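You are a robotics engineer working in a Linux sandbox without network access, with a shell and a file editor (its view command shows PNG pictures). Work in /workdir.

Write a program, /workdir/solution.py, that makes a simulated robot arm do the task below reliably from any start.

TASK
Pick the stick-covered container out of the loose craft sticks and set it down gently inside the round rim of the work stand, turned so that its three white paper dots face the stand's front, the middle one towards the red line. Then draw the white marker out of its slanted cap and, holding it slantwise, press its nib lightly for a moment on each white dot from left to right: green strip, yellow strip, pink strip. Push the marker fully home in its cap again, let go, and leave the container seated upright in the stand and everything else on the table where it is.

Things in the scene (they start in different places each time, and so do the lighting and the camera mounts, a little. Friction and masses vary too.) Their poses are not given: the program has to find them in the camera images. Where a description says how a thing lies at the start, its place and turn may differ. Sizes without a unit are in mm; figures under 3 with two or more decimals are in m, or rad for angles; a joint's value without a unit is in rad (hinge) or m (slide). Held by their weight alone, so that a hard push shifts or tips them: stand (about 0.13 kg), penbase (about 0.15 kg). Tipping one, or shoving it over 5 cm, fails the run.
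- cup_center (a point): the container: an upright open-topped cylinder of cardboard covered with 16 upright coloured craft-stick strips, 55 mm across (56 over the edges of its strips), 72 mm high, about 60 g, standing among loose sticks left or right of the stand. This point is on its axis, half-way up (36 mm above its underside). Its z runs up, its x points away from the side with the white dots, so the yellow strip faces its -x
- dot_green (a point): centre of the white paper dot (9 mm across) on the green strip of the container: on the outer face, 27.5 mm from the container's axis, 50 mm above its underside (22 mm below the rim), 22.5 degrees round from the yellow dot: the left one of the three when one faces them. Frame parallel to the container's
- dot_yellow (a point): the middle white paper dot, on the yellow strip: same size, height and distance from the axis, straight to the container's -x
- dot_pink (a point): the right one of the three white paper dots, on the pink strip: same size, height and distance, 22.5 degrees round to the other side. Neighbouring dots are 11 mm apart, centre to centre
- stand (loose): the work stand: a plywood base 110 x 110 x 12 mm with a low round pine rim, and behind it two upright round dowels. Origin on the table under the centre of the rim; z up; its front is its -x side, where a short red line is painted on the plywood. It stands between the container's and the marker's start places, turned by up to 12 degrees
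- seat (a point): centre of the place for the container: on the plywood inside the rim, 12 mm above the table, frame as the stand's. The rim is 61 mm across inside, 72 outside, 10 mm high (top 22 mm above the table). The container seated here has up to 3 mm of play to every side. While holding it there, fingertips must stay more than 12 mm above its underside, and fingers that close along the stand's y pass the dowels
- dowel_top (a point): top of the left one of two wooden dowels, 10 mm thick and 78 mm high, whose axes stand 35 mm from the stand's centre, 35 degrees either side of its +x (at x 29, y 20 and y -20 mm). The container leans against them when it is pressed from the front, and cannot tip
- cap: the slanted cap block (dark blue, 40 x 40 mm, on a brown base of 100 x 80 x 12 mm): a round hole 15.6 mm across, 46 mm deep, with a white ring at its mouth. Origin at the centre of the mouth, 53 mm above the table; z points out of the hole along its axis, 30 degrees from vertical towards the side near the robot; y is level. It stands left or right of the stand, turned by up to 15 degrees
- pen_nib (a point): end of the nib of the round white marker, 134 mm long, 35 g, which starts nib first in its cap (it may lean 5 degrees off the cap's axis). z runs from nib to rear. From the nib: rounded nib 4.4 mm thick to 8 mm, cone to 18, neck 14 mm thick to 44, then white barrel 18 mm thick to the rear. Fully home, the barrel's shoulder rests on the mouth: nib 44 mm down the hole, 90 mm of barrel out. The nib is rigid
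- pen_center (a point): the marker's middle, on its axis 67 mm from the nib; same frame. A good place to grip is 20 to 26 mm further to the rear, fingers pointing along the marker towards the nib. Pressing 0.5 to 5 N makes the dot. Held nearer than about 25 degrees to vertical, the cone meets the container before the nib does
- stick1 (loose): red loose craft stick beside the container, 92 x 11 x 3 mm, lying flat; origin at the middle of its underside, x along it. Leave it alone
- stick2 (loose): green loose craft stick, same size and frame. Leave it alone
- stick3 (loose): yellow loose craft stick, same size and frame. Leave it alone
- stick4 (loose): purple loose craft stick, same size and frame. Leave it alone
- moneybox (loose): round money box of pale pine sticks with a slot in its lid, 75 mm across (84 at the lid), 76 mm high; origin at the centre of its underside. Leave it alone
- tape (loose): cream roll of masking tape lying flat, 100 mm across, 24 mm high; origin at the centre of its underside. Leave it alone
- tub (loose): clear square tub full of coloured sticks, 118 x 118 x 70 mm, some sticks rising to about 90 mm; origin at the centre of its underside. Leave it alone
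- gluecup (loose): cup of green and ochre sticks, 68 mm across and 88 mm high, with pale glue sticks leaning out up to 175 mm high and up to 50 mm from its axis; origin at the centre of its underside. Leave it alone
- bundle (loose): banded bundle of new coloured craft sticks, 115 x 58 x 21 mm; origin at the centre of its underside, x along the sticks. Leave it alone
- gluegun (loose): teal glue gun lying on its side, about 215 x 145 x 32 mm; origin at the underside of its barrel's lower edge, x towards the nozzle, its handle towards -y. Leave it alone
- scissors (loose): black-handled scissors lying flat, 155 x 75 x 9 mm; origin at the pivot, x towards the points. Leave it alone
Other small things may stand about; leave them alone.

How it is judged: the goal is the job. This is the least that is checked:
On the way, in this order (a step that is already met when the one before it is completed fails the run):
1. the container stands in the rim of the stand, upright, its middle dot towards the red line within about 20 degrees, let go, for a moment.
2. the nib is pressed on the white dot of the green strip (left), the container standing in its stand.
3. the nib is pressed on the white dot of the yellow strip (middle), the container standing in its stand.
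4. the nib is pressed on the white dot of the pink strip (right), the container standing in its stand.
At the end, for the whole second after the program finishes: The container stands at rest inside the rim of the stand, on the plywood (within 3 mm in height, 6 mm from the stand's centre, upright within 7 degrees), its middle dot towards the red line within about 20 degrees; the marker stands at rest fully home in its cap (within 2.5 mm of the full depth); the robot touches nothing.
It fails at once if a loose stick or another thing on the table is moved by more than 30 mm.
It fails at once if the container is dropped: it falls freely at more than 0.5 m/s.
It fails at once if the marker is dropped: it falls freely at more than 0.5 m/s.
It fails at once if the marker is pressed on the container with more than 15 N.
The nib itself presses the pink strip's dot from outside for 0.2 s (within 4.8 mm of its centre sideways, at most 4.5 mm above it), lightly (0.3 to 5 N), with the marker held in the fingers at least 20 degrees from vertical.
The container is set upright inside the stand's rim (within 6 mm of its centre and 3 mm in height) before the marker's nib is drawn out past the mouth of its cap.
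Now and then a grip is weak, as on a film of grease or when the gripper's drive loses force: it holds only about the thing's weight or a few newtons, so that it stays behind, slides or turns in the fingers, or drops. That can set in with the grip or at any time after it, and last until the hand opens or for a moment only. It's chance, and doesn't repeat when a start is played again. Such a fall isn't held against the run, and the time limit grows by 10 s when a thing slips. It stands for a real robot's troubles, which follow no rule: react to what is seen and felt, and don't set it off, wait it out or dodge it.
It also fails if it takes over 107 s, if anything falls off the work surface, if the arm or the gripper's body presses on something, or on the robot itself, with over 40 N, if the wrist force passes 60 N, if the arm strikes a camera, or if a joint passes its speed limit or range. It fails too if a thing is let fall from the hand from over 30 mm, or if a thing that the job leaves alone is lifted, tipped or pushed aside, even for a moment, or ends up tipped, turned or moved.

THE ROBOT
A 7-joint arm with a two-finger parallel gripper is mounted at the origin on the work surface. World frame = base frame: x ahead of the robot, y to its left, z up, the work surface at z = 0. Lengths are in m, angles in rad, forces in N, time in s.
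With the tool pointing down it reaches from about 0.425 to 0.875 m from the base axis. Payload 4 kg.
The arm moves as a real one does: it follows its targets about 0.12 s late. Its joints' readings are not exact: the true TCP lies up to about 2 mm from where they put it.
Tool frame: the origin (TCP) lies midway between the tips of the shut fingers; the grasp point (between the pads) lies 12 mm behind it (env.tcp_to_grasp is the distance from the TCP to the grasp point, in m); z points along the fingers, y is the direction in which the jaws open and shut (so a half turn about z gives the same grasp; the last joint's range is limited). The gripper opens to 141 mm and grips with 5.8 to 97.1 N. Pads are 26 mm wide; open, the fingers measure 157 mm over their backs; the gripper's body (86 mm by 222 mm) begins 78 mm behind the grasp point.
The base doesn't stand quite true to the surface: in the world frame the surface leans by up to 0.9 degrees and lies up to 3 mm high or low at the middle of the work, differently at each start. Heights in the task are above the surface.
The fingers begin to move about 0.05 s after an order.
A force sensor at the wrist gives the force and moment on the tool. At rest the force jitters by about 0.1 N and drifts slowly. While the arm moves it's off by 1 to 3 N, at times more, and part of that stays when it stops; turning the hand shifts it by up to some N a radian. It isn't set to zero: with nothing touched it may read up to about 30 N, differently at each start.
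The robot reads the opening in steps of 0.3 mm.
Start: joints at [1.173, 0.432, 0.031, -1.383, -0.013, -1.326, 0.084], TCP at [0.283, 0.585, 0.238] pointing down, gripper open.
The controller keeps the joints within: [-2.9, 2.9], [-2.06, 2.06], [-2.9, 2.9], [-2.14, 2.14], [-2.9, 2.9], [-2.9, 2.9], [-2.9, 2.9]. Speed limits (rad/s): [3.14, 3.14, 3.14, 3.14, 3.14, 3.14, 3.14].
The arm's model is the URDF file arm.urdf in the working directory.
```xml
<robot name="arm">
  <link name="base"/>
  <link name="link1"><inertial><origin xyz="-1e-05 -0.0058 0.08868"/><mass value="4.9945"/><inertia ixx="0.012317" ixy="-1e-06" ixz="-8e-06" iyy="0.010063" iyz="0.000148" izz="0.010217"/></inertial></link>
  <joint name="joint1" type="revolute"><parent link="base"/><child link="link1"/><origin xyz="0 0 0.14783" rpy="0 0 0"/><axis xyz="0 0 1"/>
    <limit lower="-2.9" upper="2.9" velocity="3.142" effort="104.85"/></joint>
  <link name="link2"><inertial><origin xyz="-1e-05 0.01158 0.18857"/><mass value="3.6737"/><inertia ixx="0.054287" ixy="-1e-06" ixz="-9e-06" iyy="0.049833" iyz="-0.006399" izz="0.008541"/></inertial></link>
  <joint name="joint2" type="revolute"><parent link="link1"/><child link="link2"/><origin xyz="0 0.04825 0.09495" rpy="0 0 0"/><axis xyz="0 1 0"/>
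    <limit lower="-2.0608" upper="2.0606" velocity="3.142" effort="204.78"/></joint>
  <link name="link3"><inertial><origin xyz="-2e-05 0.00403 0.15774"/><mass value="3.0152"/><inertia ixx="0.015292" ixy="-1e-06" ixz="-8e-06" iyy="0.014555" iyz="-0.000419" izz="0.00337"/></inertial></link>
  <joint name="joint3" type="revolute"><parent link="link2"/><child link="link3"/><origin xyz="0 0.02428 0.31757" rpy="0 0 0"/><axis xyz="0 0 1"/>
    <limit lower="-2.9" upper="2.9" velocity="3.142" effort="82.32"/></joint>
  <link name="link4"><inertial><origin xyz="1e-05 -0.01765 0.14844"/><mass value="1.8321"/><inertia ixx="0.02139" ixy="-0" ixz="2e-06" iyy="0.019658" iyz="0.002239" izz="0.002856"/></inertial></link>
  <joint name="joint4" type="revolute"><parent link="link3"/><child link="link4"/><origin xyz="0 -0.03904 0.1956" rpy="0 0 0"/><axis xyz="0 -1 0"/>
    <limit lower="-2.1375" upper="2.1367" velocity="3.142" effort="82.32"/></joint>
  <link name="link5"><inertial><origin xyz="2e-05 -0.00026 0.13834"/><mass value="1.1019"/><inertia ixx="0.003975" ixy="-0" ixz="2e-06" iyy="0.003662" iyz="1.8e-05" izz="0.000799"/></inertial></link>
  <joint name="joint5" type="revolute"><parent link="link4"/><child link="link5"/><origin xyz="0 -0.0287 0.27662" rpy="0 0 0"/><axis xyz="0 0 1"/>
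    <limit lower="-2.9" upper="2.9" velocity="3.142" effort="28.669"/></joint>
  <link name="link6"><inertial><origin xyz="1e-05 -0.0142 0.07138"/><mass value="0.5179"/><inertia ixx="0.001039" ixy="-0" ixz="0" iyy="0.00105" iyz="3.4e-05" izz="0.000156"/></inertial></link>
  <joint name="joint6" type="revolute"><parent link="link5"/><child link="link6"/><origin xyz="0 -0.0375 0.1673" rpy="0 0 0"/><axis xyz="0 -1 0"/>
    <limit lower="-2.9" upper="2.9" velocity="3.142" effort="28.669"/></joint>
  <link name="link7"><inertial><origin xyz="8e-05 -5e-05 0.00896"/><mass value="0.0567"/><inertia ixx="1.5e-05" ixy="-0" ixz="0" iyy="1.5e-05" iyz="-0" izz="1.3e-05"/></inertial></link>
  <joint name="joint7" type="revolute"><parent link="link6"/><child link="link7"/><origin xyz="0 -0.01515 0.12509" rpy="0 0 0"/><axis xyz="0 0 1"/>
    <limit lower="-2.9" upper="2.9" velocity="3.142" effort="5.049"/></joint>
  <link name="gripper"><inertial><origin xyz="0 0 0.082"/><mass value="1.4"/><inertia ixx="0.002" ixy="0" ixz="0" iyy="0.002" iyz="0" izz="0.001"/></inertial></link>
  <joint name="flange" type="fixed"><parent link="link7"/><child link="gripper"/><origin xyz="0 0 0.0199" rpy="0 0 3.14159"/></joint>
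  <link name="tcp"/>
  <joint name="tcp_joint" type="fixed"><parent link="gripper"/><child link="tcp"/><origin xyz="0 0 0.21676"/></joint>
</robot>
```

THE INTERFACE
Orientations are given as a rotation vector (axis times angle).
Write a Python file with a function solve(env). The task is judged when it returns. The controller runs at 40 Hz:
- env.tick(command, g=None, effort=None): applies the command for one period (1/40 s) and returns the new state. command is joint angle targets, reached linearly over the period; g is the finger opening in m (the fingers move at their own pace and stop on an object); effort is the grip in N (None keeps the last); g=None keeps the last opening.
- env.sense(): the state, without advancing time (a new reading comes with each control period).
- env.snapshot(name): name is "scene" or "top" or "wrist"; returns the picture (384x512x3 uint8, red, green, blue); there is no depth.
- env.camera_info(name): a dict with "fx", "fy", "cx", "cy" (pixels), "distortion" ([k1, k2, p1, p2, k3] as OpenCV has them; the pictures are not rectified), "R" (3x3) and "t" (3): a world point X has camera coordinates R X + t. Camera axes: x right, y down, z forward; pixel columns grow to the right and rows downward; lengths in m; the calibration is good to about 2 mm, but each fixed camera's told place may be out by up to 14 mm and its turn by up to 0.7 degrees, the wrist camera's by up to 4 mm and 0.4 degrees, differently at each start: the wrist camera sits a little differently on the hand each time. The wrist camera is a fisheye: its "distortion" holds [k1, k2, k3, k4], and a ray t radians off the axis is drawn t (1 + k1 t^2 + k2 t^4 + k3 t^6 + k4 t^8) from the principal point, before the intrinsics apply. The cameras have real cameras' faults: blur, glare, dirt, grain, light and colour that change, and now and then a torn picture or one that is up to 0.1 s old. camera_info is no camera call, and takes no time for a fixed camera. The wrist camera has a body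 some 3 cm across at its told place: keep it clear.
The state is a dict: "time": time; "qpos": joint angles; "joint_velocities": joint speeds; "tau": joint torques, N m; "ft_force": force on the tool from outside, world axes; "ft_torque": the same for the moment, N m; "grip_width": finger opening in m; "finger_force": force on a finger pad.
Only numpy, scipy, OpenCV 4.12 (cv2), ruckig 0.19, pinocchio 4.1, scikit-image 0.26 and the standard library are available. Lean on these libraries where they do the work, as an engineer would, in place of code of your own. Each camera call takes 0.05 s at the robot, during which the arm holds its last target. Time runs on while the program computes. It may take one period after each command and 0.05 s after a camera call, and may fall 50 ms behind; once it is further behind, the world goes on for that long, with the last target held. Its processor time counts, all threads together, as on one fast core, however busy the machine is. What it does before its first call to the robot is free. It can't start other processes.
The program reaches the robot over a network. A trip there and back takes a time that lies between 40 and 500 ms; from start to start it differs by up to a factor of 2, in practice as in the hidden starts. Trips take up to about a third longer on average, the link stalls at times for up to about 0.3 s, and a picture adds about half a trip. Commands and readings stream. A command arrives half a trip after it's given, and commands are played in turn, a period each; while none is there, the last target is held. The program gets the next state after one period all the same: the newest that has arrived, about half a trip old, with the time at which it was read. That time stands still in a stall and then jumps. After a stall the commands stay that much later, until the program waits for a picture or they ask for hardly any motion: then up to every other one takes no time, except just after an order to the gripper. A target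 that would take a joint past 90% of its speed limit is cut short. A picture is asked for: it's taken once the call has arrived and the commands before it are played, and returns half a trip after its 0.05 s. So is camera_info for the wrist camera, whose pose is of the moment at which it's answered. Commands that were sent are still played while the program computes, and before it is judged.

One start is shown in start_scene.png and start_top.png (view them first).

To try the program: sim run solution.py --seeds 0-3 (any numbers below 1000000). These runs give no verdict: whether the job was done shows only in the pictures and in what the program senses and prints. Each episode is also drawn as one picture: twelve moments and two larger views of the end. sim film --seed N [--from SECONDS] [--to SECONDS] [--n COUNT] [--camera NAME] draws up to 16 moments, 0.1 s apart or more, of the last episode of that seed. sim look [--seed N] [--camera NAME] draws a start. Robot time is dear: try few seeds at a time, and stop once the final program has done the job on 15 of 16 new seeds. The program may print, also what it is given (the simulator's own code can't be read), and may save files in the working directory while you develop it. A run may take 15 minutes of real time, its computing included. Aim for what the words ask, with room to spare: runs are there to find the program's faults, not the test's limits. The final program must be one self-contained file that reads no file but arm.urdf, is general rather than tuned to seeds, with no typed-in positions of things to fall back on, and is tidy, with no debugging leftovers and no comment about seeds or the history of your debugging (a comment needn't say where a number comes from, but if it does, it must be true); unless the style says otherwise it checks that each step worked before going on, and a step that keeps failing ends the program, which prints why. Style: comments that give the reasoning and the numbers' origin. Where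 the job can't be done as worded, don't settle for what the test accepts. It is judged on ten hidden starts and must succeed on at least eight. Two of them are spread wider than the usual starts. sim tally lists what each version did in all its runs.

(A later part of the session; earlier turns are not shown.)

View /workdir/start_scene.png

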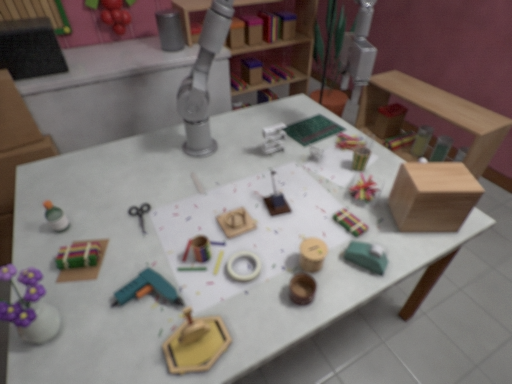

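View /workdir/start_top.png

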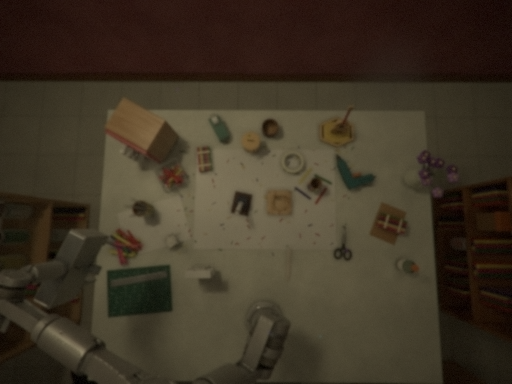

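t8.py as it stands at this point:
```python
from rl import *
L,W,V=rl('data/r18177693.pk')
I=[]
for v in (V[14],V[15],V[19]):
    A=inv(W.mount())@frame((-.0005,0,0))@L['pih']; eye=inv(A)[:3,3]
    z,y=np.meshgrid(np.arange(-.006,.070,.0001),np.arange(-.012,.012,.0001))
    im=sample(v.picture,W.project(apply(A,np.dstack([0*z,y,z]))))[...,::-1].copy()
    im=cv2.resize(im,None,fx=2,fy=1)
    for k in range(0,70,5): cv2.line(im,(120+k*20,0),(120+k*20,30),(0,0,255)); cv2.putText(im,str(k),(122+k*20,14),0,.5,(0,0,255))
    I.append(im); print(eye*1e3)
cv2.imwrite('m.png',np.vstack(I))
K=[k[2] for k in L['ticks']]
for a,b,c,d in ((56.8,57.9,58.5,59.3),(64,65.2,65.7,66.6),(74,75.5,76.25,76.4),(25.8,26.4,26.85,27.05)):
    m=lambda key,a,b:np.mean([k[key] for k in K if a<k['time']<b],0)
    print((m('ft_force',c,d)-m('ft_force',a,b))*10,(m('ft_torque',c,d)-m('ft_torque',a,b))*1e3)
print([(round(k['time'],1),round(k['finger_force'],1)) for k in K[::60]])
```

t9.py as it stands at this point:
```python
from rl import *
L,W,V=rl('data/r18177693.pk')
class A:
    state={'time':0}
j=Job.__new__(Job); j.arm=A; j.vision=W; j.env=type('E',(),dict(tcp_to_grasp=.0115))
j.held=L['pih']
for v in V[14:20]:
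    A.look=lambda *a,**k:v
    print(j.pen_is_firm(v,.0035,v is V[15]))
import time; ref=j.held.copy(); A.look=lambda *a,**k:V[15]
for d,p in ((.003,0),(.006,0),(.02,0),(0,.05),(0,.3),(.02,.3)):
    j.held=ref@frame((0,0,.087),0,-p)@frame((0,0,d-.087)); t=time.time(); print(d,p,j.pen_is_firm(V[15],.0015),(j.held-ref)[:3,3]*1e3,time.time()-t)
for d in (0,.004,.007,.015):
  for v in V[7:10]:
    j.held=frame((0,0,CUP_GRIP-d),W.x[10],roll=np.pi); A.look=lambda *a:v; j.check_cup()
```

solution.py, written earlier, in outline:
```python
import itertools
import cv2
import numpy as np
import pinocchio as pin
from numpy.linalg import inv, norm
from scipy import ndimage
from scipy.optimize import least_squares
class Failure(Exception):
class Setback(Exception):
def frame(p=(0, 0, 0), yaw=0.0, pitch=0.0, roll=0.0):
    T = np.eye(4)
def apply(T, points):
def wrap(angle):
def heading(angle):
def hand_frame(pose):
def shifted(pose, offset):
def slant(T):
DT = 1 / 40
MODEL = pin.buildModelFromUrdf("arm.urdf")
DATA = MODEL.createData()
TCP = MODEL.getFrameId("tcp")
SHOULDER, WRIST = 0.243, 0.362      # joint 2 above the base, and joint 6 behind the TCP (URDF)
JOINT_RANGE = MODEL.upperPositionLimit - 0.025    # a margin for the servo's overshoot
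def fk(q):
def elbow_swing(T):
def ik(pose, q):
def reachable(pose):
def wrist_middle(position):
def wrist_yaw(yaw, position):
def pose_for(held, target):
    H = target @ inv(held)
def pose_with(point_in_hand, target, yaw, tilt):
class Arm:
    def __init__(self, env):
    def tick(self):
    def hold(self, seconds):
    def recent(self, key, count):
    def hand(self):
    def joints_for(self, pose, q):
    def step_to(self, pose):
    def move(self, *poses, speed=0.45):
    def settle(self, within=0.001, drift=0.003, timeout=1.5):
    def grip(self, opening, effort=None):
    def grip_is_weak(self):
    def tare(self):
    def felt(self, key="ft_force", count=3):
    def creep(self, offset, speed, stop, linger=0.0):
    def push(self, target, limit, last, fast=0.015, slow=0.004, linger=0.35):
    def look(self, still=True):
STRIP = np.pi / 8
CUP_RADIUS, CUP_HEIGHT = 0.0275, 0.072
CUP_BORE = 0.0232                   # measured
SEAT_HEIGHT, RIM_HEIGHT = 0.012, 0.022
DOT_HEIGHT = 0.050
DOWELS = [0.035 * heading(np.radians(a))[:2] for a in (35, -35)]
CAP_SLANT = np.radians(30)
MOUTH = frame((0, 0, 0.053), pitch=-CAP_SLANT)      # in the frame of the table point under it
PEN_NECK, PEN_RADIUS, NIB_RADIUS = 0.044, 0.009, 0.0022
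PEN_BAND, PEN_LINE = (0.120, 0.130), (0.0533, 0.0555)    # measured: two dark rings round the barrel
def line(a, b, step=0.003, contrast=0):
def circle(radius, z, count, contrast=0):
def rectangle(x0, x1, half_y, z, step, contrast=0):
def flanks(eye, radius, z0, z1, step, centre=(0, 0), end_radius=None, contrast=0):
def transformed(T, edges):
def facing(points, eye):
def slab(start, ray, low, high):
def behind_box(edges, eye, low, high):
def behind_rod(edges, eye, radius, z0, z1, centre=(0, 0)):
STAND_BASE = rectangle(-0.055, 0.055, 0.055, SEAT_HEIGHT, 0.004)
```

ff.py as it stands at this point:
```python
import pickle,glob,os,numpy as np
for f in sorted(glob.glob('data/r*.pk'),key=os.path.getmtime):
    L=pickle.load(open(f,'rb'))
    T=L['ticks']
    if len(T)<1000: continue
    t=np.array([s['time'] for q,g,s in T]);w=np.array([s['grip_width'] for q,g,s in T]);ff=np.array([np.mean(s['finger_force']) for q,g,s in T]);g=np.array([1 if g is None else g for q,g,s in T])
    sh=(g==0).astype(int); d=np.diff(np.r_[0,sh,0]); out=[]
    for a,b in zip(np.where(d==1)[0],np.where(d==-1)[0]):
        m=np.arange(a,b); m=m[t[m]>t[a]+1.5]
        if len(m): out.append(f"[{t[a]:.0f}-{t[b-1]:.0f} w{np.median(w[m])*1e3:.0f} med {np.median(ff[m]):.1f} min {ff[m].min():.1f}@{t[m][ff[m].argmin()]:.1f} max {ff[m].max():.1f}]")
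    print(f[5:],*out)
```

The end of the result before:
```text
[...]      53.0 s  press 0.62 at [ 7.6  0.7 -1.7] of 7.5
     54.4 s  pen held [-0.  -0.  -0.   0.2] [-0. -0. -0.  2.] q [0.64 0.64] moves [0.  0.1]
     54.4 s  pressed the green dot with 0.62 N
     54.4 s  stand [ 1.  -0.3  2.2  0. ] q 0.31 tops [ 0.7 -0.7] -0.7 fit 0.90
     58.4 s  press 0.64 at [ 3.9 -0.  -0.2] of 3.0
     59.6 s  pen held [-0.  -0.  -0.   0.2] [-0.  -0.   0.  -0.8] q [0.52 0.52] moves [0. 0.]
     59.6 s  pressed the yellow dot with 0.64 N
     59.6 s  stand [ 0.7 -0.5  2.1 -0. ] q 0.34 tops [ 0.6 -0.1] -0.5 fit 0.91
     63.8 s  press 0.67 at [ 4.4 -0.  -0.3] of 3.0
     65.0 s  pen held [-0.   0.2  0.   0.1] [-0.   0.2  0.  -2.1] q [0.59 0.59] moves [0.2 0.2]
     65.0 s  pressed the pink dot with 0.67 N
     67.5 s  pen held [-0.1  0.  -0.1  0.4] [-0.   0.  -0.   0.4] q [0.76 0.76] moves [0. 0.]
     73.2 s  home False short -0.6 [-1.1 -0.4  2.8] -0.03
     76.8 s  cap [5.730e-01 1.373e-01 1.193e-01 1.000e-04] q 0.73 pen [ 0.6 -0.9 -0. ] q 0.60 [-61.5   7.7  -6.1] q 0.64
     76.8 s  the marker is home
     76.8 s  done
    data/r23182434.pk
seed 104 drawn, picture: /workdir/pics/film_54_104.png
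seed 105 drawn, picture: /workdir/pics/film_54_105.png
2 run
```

```bash
cd /workdir && grep -v '#DBG' master.py > solution.py; md5sum solution.py; awk 'length>120' solution.py; : > final.log; sim run solution.py --seeds 108-111 2>&1 | tee -a final.log
```

```text
17c87062ff9b55a69019b9b51054c961  solution.py
seed 108: ran (69.47 s, 1.89 s of it while the program computed)
  peaks (forces smoothed over 0.04 s; joint_speed as a share of its limit): {'wrist_N': 8.25, 'joint_speed': 0.69}
  printed:
     12.2 s  found cap at [0.583 0.078] turned 2 deg, stand at [ 0.608 -0.05 ] turned -4 deg, cup at [ 0.541 -0.305] turned -129 deg
     31.8 s  container [-2.5  0.7  0. ] mm from the seat, turned 2 deg, leaning 0 deg
     47.0 s  pressed the green dot with 0.54 N
     52.4 s  pressed the yellow dot with 0.58 N
     56.9 s  pressed the pink dot with 0.55 N
     68.0 s  the marker is home
     68.0 s  done
seed 109: ran (84.97 s, 2.61 s of it while the program computed)
  peaks (forces smoothed over 0.04 s; joint_speed as a share of its limit): {'wrist_N': 7.8, 'joint_speed': 0.73}
  printed:
     14.6 s  found cap at [ 0.454 -0.262] turned 1 deg, stand at [ 0.67  -0.016] turned -4 deg, cup at [0.468 0.239] turned 109 deg
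     20.8 s  the grip on the container is weak
     36.0 s  container [-1.6  1.2  0.8] mm from the seat, turned 1 deg, leaning 0 deg
     53.3 s  pressed the green dot with 0.50 N
     58.4 s  pressed the yellow dot with 0.53 N
     63.0 s  pressed the pink dot with 0.53 N
     79.2 s  the marker seems to stand 1.4 mm proud
     83.5 s  the marker is home
     83.5 s  done
seed 110: ran (67.87 s, 1.92 s of it while the program computed)
  peaks (forces smoothed over 0.04 s; joint_speed as a share of its limit): {'wrist_N': 5.32, 'joint_speed': 0.71}
  printed:
     12.8 s  found cap at [ 0.529 -0.21 ] turned -7 deg, stand at [0.617 0.004] turned 0 deg, cup at [0.539 0.229] turned 17 deg
     29.8 s  container [1.4 1.7 2.3] mm from the seat, turned -1 deg, leaning 0 deg
     45.1 s  pressed the green dot with 0.57 N
     50.0 s  pressed the yellow dot with 0.57 N
     55.6 s  pressed the pink dot with 0.60 N
     66.5 s  the marker is home
     66.5 s  done
seed 111: ran (72.68 s, 1.76 s of it while the program computed)
  peaks (forces smoothed over 0.04 s; joint_speed as a share of its limit): {'wrist_N': 9.14, 'joint_speed': 0.73}
  printed:
     13.9 s  found cap at [ 0.642 -0.227] turned 2 deg, stand at [ 0.56 -0.02] turned -8 deg, cup at [0.592 0.167] turned -82 deg
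     33.0 s  container [-0.8  0.4  0.9] mm from the seat, turned 1 deg, leaning 1 deg
     49.7 s  pressed the green dot with 0.54 N
     54.2 s  pressed the yellow dot with 0.51 N
     59.7 s  pressed the pink dot with 0.53 N
     71.2 s  the marker is home
     71.2 s  done
seed 108 drawn, picture: /workdir/pics/film_58_108.png
seed 109 drawn, picture: /workdir/pics/film_58_109.png
seed 110 drawn, picture: /workdir/pics/film_58_110.png
seed 111 drawn, picture: /workdir/pics/film_58_111.png
4 run
```

View /workdir/pics/film_58_109.png

```bash
cd /workdir && sim run solution.py --seeds 112-115 2>&1 | tee -a final.log
```

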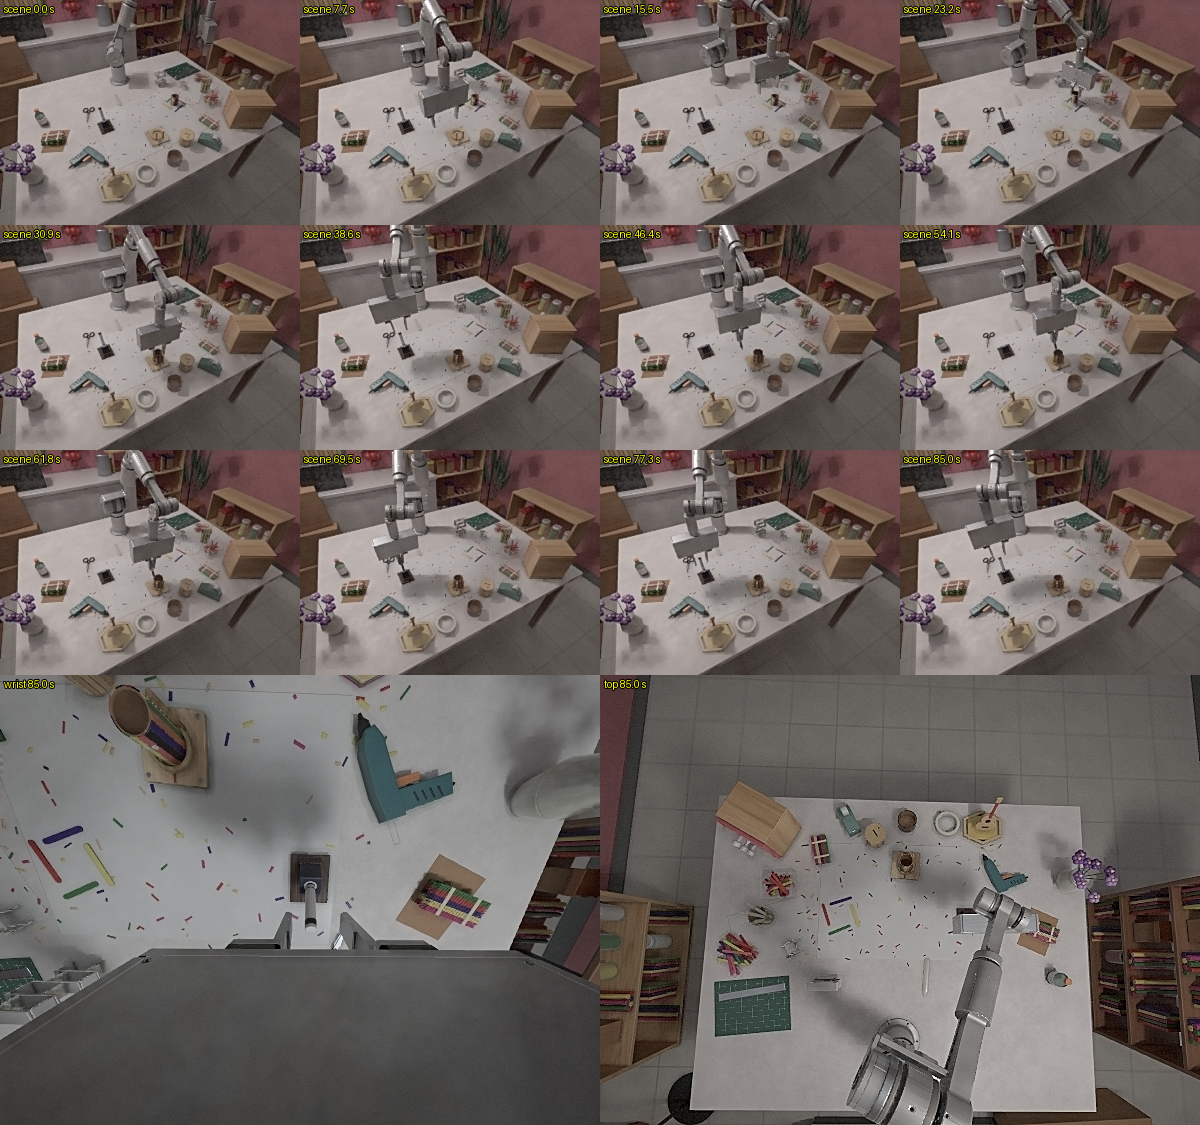

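```text
seed 112: ran (73.63 s, 2.58 s of it while the program computed)
  peaks (forces smoothed over 0.04 s; joint_speed as a share of its limit): {'wrist_N': 9.28, 'joint_speed': 0.72}
  printed:
     14.3 s  found cap at [ 0.503 -0.216] turned 10 deg, stand at [ 0.651 -0.067] turned 9 deg, cup at [0.579 0.214] turned -61 deg
     34.5 s  container [0.2 1.2 2.2] mm from the seat, turned -1 deg, leaning 0 deg
     50.7 s  pressed the green dot with 0.55 N
     55.4 s  pressed the yellow dot with 0.52 N
     60.2 s  pressed the pink dot with 0.53 N
     72.2 s  the marker is home
     72.2 s  done
seed 113: ran (73.39 s, 2.95 s of it while the program computed)
  peaks (forces smoothed over 0.04 s; joint_speed as a share of its limit): {'wrist_N': 6.37, 'joint_speed': 0.72}
  printed:
     12.6 s  found cap at [0.621 0.191] turned 5 deg, stand at [0.623 0.053] turned -2 deg, cup at [ 0.572 -0.174] turned 153 deg
     38.0 s  container [-0.   0.3  0.3] mm from the seat, turned 1 deg, leaning 0 deg
     52.8 s  pressed the green dot with 0.53 N
     57.0 s  pressed the yellow dot with 0.52 N
     61.0 s  pressed the pink dot with 0.70 N
     71.9 s  the marker is home
     71.9 s  done
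seed 114: ran (70.78 s, 2.24 s of it while the program computed)
  peaks (forces smoothed over 0.04 s; joint_speed as a share of its limit): {'wrist_N': 16.31, 'joint_speed': 0.73}
  printed:
     12.6 s  found cap at [ 0.58  -0.131] turned 4 deg, stand at [0.447 0.046] turned -4 deg, cup at [0.622 0.316] turned -45 deg
     31.4 s  container [-0.1  0.5  2.1] mm from the seat, turned -0 deg, leaning 0 deg
     47.8 s  pressed the green dot with 0.53 N
     52.6 s  pressed the yellow dot with 0.56 N
     57.8 s  pressed the pink dot with 0.51 N
     69.3 s  the marker is home
     69.3 s  done
seed 115: ran (43.57 s, 2.04 s of it while the program computed)
  peaks (forces smoothed over 0.04 s; joint_speed as a share of its limit): {'wrist_N': 6.27, 'joint_speed': 0.7}
  printed:
     15.6 s  the wrist camera finds no cup at [0.56 0.44]
     27.1 s  the wrist camera finds no cup at [ 0.83 -0.02]
     42.0 s  the wrist camera finds no cap at [ 0.84 -0.02]
     42.0 s  the wrist camera finds no cup at [0.76 0.3 ]
    Stopped: the stand, the marker's cap and the container were not all found
seed 112 drawn, picture: /workdir/pics/film_62_112.png
seed 113 drawn, picture: /workdir/pics/film_62_113.png
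seed 114 drawn, picture: /workdir/pics/film_62_114.png
seed 115 drawn, picture: /workdir/pics/film_62_115.png
4 run
```

View /workdir/pics/film_62_115.png

```bash
cd /workdir && cat > ptop.py <<'E'
import pickle, time
def solve(env):
    ims = [env.snapshot("top") for _ in range(2)]
    pickle.dump(dict(ims=ims, info=env.camera_info("top"), scene=env.snapshot("scene"), sinfo=env.camera_info("scene")), open('data/top%d.pk' % (time.time() * 1000 % 1e8), 'wb'))
E
sim run ptop.py --seeds 115; ls data | grep -v '^r' | head -80
```

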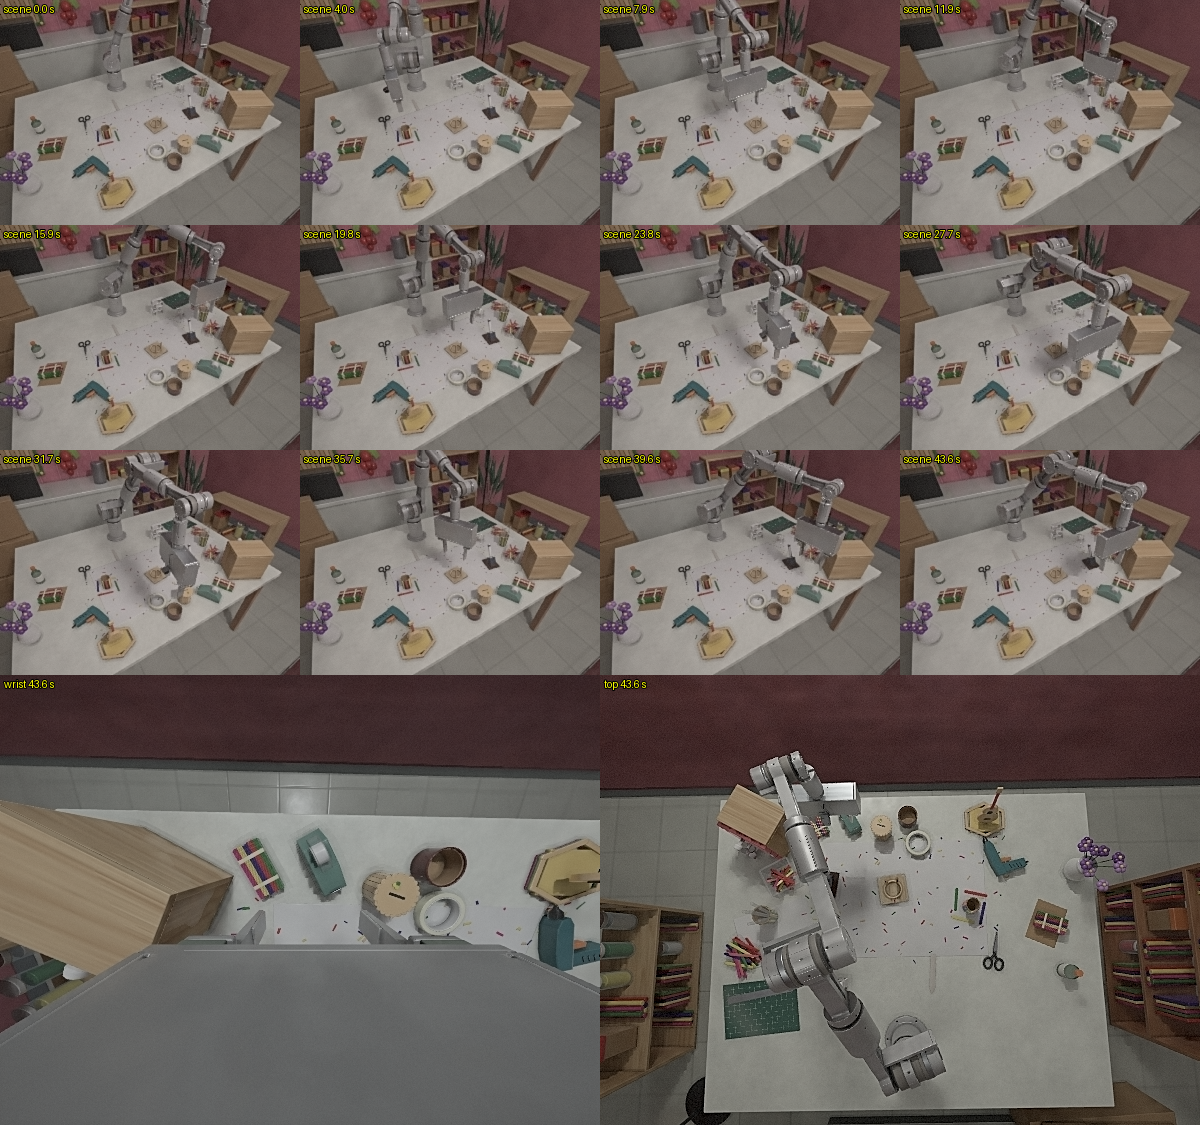

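```text
seed 115: ran (2.44 s)
  peaks (forces smoothed over 0.04 s; joint_speed as a share of its limit): {'wrist_N': 0.27, 'joint_speed': 0.0}
1 run
p1.pk
s1799217280.8372.pk
s1799217281.0057.pk
s1799217281.6675.pk
s1799217281.7528.pk
s1799217322.3809.pk
top23571064.pk
```

```bash
cd /workdir && cat > t8.py <<'E'
from solution import *
import pickle
D=pickle.load(open('data/top23571064.pk','rb'))
for im in D['ims']:
    c=overhead_candidates(im,D['info'])
    for k,v in c.items(): print(k,[(round(float(s),2),p.round(2).tolist()) for s,p in v])
    print(best_layout(c))
cv2.imwrite('m.png',cv2.resize(D['ims'][0][80:280,100:420,::-1],None,fx=5,fy=5,interpolation=cv2.INTER_CUBIC))
E
python3 t8.py; ls; ls pics | head -60
```

View /workdir/m.png

```text
stand [(0.95, [0.56, 0.05]), (0.75, [0.81, 0.09]), (0.68, [0.6, 0.47]), (0.47, [0.81, -0.28]), (0.42, [0.71, -0.42])]
cap [(0.9, [0.58, 0.3]), (0.89, [0.84, -0.02]), (0.8, [0.82, 0.21]), (0.79, [0.75, 0.08]), (0.79, [0.46, -0.27])]
cup [(0.58, [0.56, 0.44]), (0.58, [0.76, 0.3]), (0.51, [0.83, -0.02]), (0.41, [0.74, 0.08]), (0.28, [0.54, 0.27])]
{'stand': array([0.556, 0.048]), 'cap': array([ 0.46 , -0.272]), 'cup': array([0.56, 0.44])}
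stand [(0.95, [0.56, 0.04]), (0.75, [0.81, 0.08]), (0.66, [0.6, 0.47]), (0.4, [0.71, -0.42]), (0.37, [0.81, -0.28])]
cap [(0.91, [0.58, 0.3]), (0.9, [0.84, -0.02]), (0.8, [0.83, 0.21]), (0.76, [0.74, 0.08]), (0.76, [0.46, -0.27])]
cup [(0.58, [0.56, 0.44]), (0.55, [0.76, 0.3]), (0.5, [0.83, -0.02]), (0.31, [0.54, 0.27]), (0.3, [0.75, 0.08])]
{'stand': array([0.56 , 0.044]), 'cap': array([ 0.844, -0.02 ]), 'cup': array([0.56 , 0.436])}
arm.urdf
arm0.py
data
dev.py
e1.py
e2.py
e3.py
e4.py
e5.py
e6.py
e7.py
ed.py
extra.py
ff.py
final.log
go.sh
gox.sh
hook.py
hook2.py
hook3.py
kin.py
ld.py
m.png
m2.png
m3.png
m4.png
mC.png
mP.png
mS.png
master.py
p0.py
p1.py
p2.py
pics
plot.py
ptop.py
rl.py
runs.log
show.py
solution.py
solution_v10.py
start_scene.png
start_top.png
t1.py
t10.py
t11.py
t12.py
t13.py
t14.py
t15.py
t2.py
t3.py
t4.py
t5.py
t6.py
t7.py
t8.py
t9.py
top.py
vis.py
wrap.py
film_12_0.png
film_12_1.png
film_12_8.png
film_16_0.png
film_16_2.png
film_16_3.png
film_16_5.png
film_22_10.png
film_22_11.png
film_22_3.png
film_22_6.png
film_22_7.png
film_22_9.png
film_28_10.png
film_28_12.png
film_28_13.png
film_28_14.png
film_28_6.png
film_28_7.png
film_2_0.png
film_34_12.png
film_34_14.png
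film_34_15.png
film_34_16.png
film_34_17.png
film_34_6.png
film_36_14.png
film_36_18.png
film_37_14.png
film_39_19.png
film_39_20.png
film_43_100.png
film_43_101.png
film_43_102.png
film_43_103.png
film_45_100.png
film_45_101.png
film_46_19.png
film_50_104.png
film_50_105.png
film_50_106.png
film_50_107.png
film_52_104.png
film_52_105.png
film_54_104.png
film_54_105.png
film_58_108.png
film_58_109.png
film_58_110.png
film_58_111.png
film_62_112.png
film_62_113.png
film_62_114.png
film_62_115.png
film_7_0.png
film_7_1.png
film_7_11.png
film_7_4.png
film_7_8.png
film_9_4.png
```

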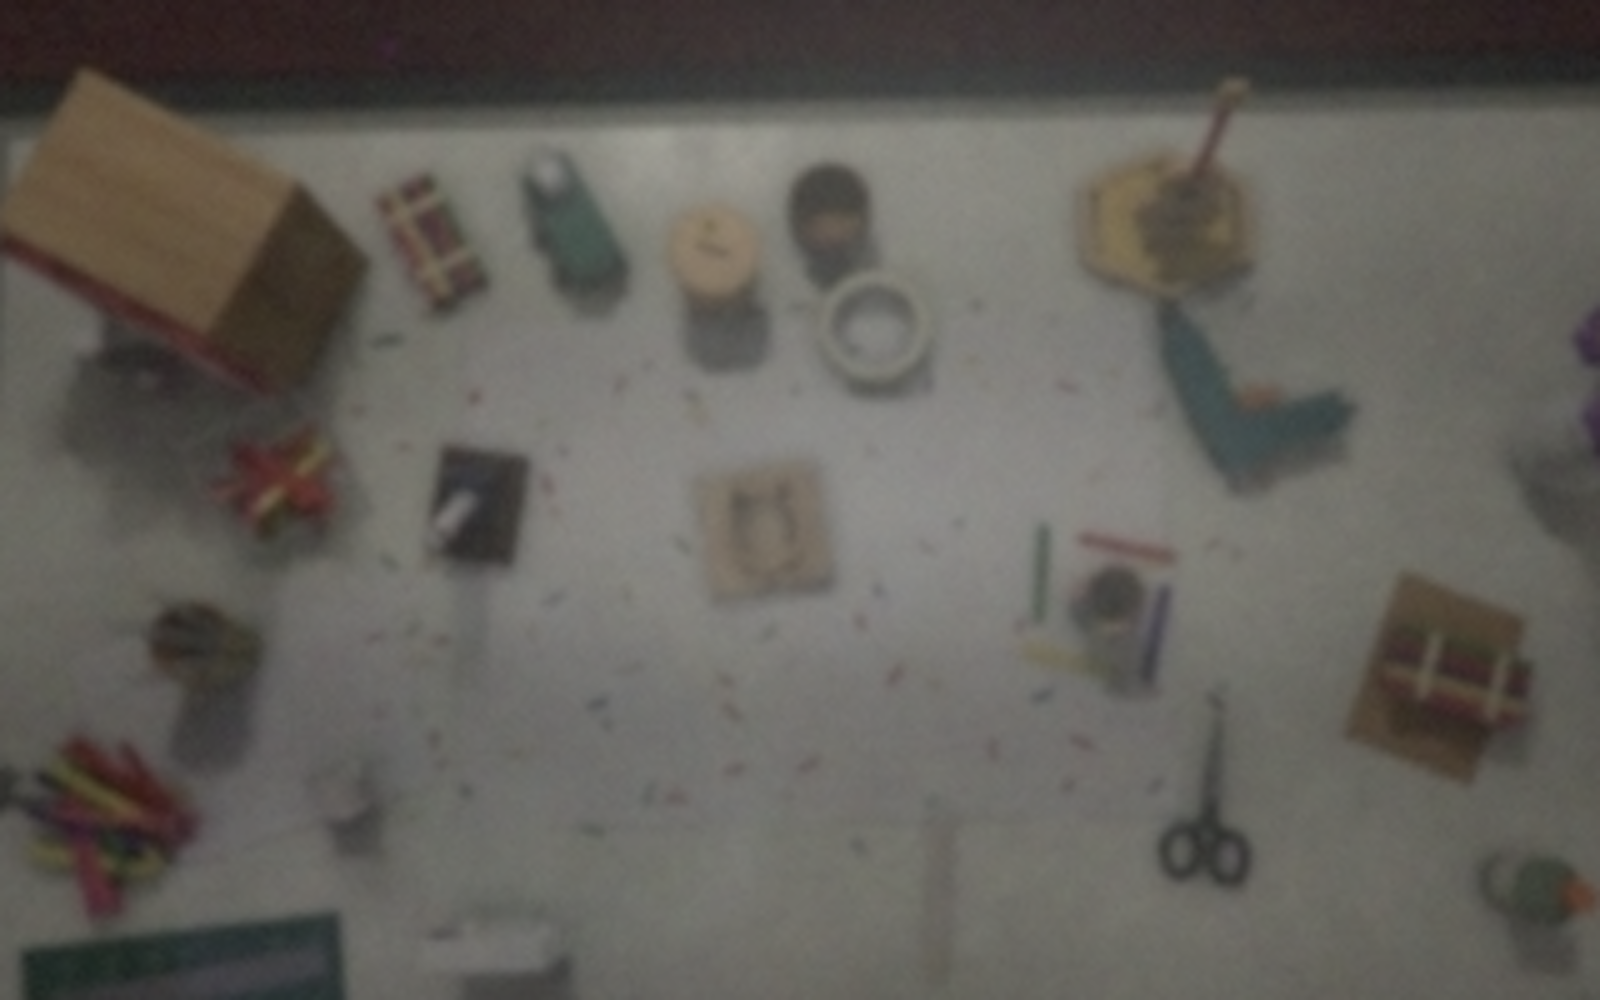

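```bash
cd /workdir && cat > ptop.py <<'E'
import pickle, time
def solve(env):
    name = 'data/top%d.pk' % (time.time() * 1e5 % 1e10)
    pickle.dump(dict(ims=[env.snapshot("top")], info=env.camera_info("top")), open(name, 'wb')); print(name)
E
sim run ptop.py --seeds 200-247 2>&1 | grep -c data/; grep -h "s  cap 0\.[0-9]* views" runs.log | awk '{print $4}' | sort | uniq -c | tr '\n' ' '; echo;  grep -h "s  cup 0\.[0-9]* views" runs.log | awk '{print $4}' | sort | uniq -c | tr '\n' ' '
cat > ds.py <<'E'
from solution import *
import pickle,glob,re
def dataset():
    out=[];seen=[]
    for f in sorted(glob.glob('data/r*.pk')):
        L=pickle.load(open(f,'rb')); m=re.search(r'found cap at \[(.*?)\].*stand at \[(.*?)\].*cup at \[(.*?)\]',L['out'])
        if not m: continue
        g=np.array([m[k].split() for k in (1,2,3)],float)
        if any(abs(g-s).max()<.01 for s in seen): continue
        seen.append(g); out.append((f,L['snaps'][0][1],L['infos']['top'],g))
    for f in sorted(glob.glob('data/top*.pk')):
        D=pickle.load(open(f,'rb')); out.append((f,D['ims'][0],D['info'],None))
    return out
if __name__=='__main__':
    S=dataset(); pickle.dump(S,open('ds.pk','wb')); print(len(S))
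E
python3 ds.py; cat > t9.py <<'E'
from solution import *
import pickle,sys
S=pickle.load(open('ds.pk','rb')); ims=[]
for i,(f,im,info,g) in enumerate(S):
    lay=best_layout(overhead_candidates(im,info))
    if g is not None:
        e=max(norm(lay[k]-p) for k,p in zip(('cap','stand','cup'),g))
        if e>.035: print('BAD',i,e)
        continue
    o=np.clip(im[...,::-1]*(200/np.median(im[130:250,180:330])),0,255).astype(np.uint8).copy()
    for k,c,z in (('cap',(255,0,0),.012),('stand',(0,200,0),.012),('cup',(0,0,255),.072)):
        if lay:
            P=np.array(info['R'])@np.r_[lay[k],z]+info['t']; cv2.circle(o,(int(P[0]/P[2]*info['fx']+info['cx']),int(P[1]/P[2]*info['fy']+info['cy'])),17,c,1)
    o=o[105:255,130:385].copy(); cv2.putText(o,str(i),(2,145),0,.5,(0,0,0),2); ims.append(o)
while len(ims)%7: ims.append(0*ims[0])
cv2.imwrite('m.png',np.vstack([np.hstack(ims[k:k+7]) for k in range(0,len(ims),7)]))
E
python3 t9.py
```

View /workdir/m.png

```text
48
      1 0.54       1 0.55       3 0.57       6 0.58       3 0.59       2 0.60       9 0.61       5 0.62       3 0.63       1 0.65       1 0.66       1 0.67       2 0.68 
      1 0.61       1 0.62       4 0.63       1 0.64       2 0.65       2 0.67       1 0.68       8 0.69       9 0.70       1 0.72       1 0.73       3 0.75       2 0.76       2 0.77 73
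```

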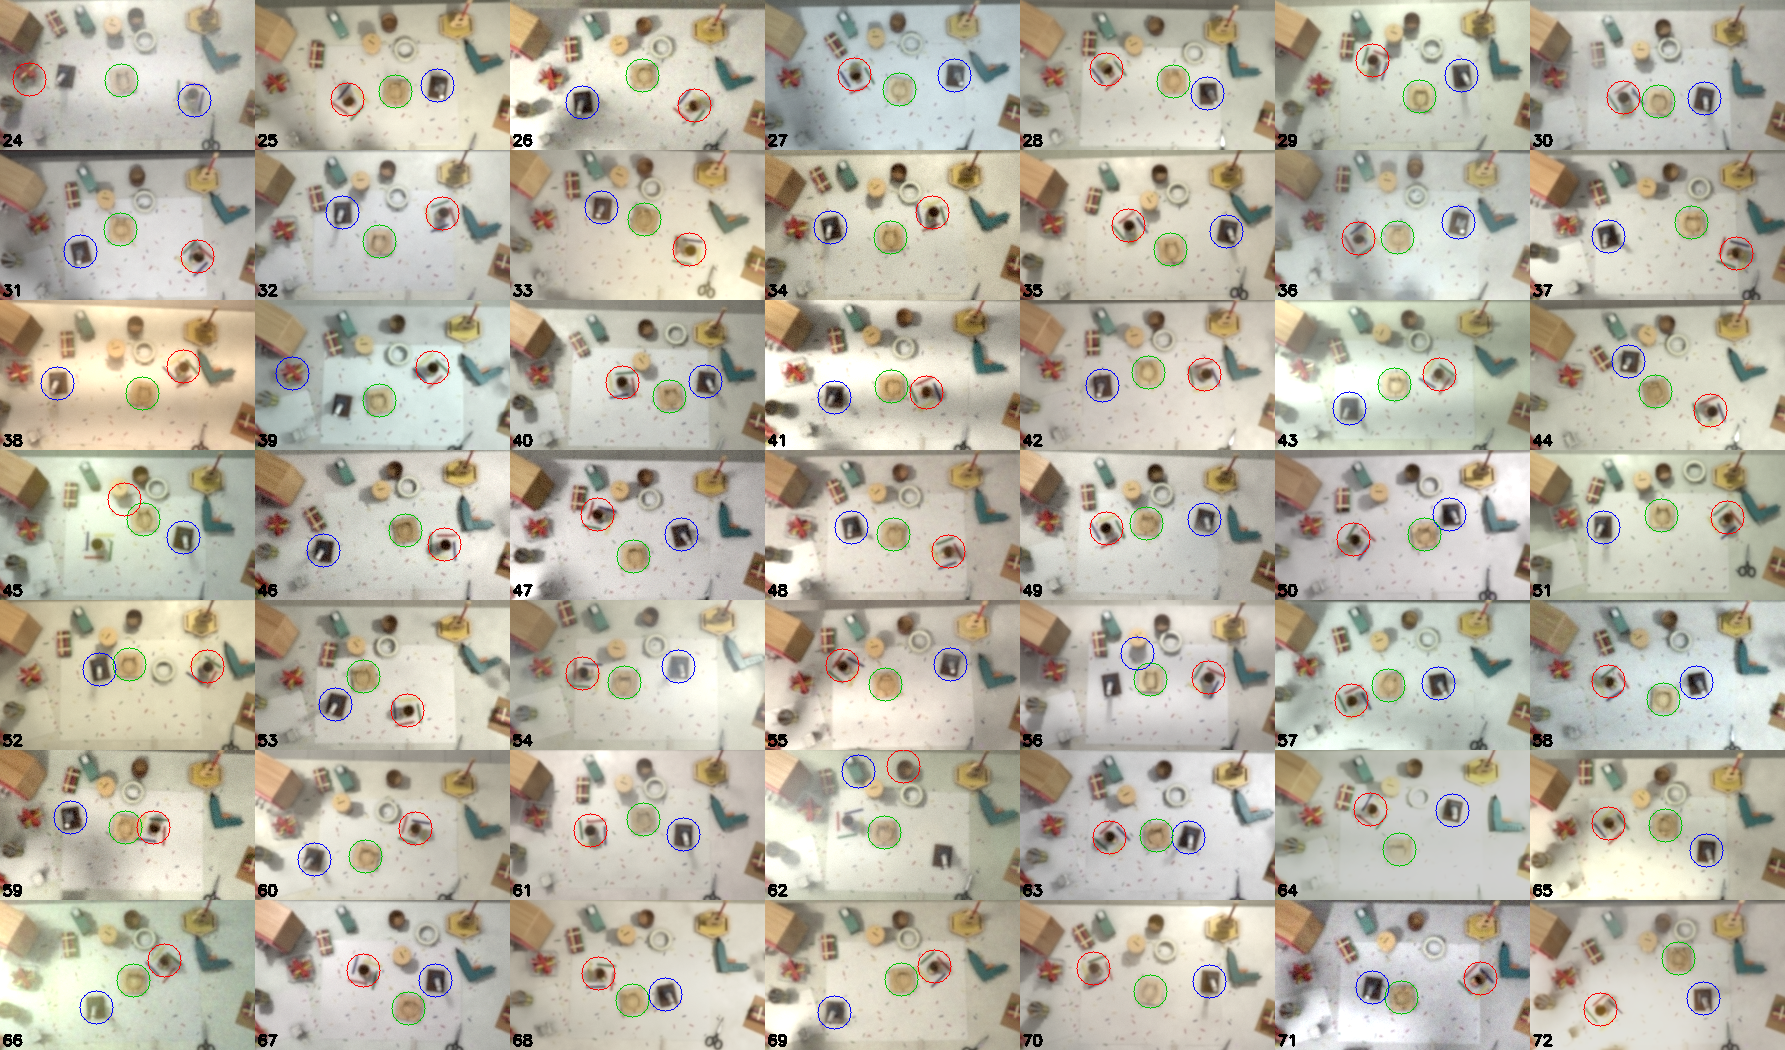

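```bash
cd /workdir && cat > lab.py <<'E'
from solution import *
import pickle
S=pickle.load(open('ds.pk','rb'))
def back(info,u,v,z):
    R=np.array(info['R']); o=-R.T@info['t']; d=R.T@[(u+130-info['cx'])/info['fx'],(v+105-info['cy'])/info['fy'],1]; return (o+d*(z-o[2])/d[2])[:2]
fix={24:dict(cap=(65,77),cup=(194,95)),39:dict(cap=(341-255,406-300)),45:dict(cup=(98,547-450)),56:dict(cap=(1110-1020,685-600)),62:dict(cap=(942-765,856-750),cup=(852-765,822-750))}
O=[]
for i,(f,im,info,g) in enumerate(S):
    lay=best_layout(overhead_candidates(im,info))
    for k,uv in fix.get(i,{}).items(): lay[k]=back(info,*uv,.072 if k=='cup' else .012)
    O.append((f,im,info,lay))
pickle.dump(O,open('ds2.pk','wb'))
A=np.array([np.r_[l['cap'],l['stand'],l['cup']] for *_,l in O]); print(A.min(0).round(2),A.max(0).round(2))
print(np.sort(abs(A[:,[1,5]]-A[:,[3]]).ravel())[[0,1,2,-3,-2,-1]],np.sort(np.ptp(A[:,::2],axis=1))[-5:])
ims=[]
for i in (24,39,45,56,62,36,43,54,60,64,72,33,41,70):
    f,im,info,l=O[i]; im=np.clip(im[...,::-1]*(200/np.median(im[130:250,180:330])),0,255).astype(np.uint8); row=[]
    for k,z in (('cap',.012),('cup',.04)):
        P=np.array(info['R'])@np.r_[l[k],z]+info['t']; row.append(cv2.resize(cv2.getRectSubPix(im,(60,60),(P[0]/P[2]*info['fx']+info['cx'],P[1]/P[2]*info['fy']+info['cy'])),None,fx=4,fy=4,interpolation=cv2.INTER_CUBIC))
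    ims.append(np.vstack(row))
cv2.imwrite('m.png',np.vstack([np.hstack(ims[:7]),np.hstack(ims[7:])]))
E
python3 lab.py
```

View /workdir/m.png

```text
[ 0.43 -0.33  0.45 -0.13  0.44 -0.34] [0.67 0.34 0.7  0.11 0.67 0.33]
[0.104 0.12  0.12  0.376 0.376 0.388] [0.192 0.192 0.192 0.228 0.232]
```

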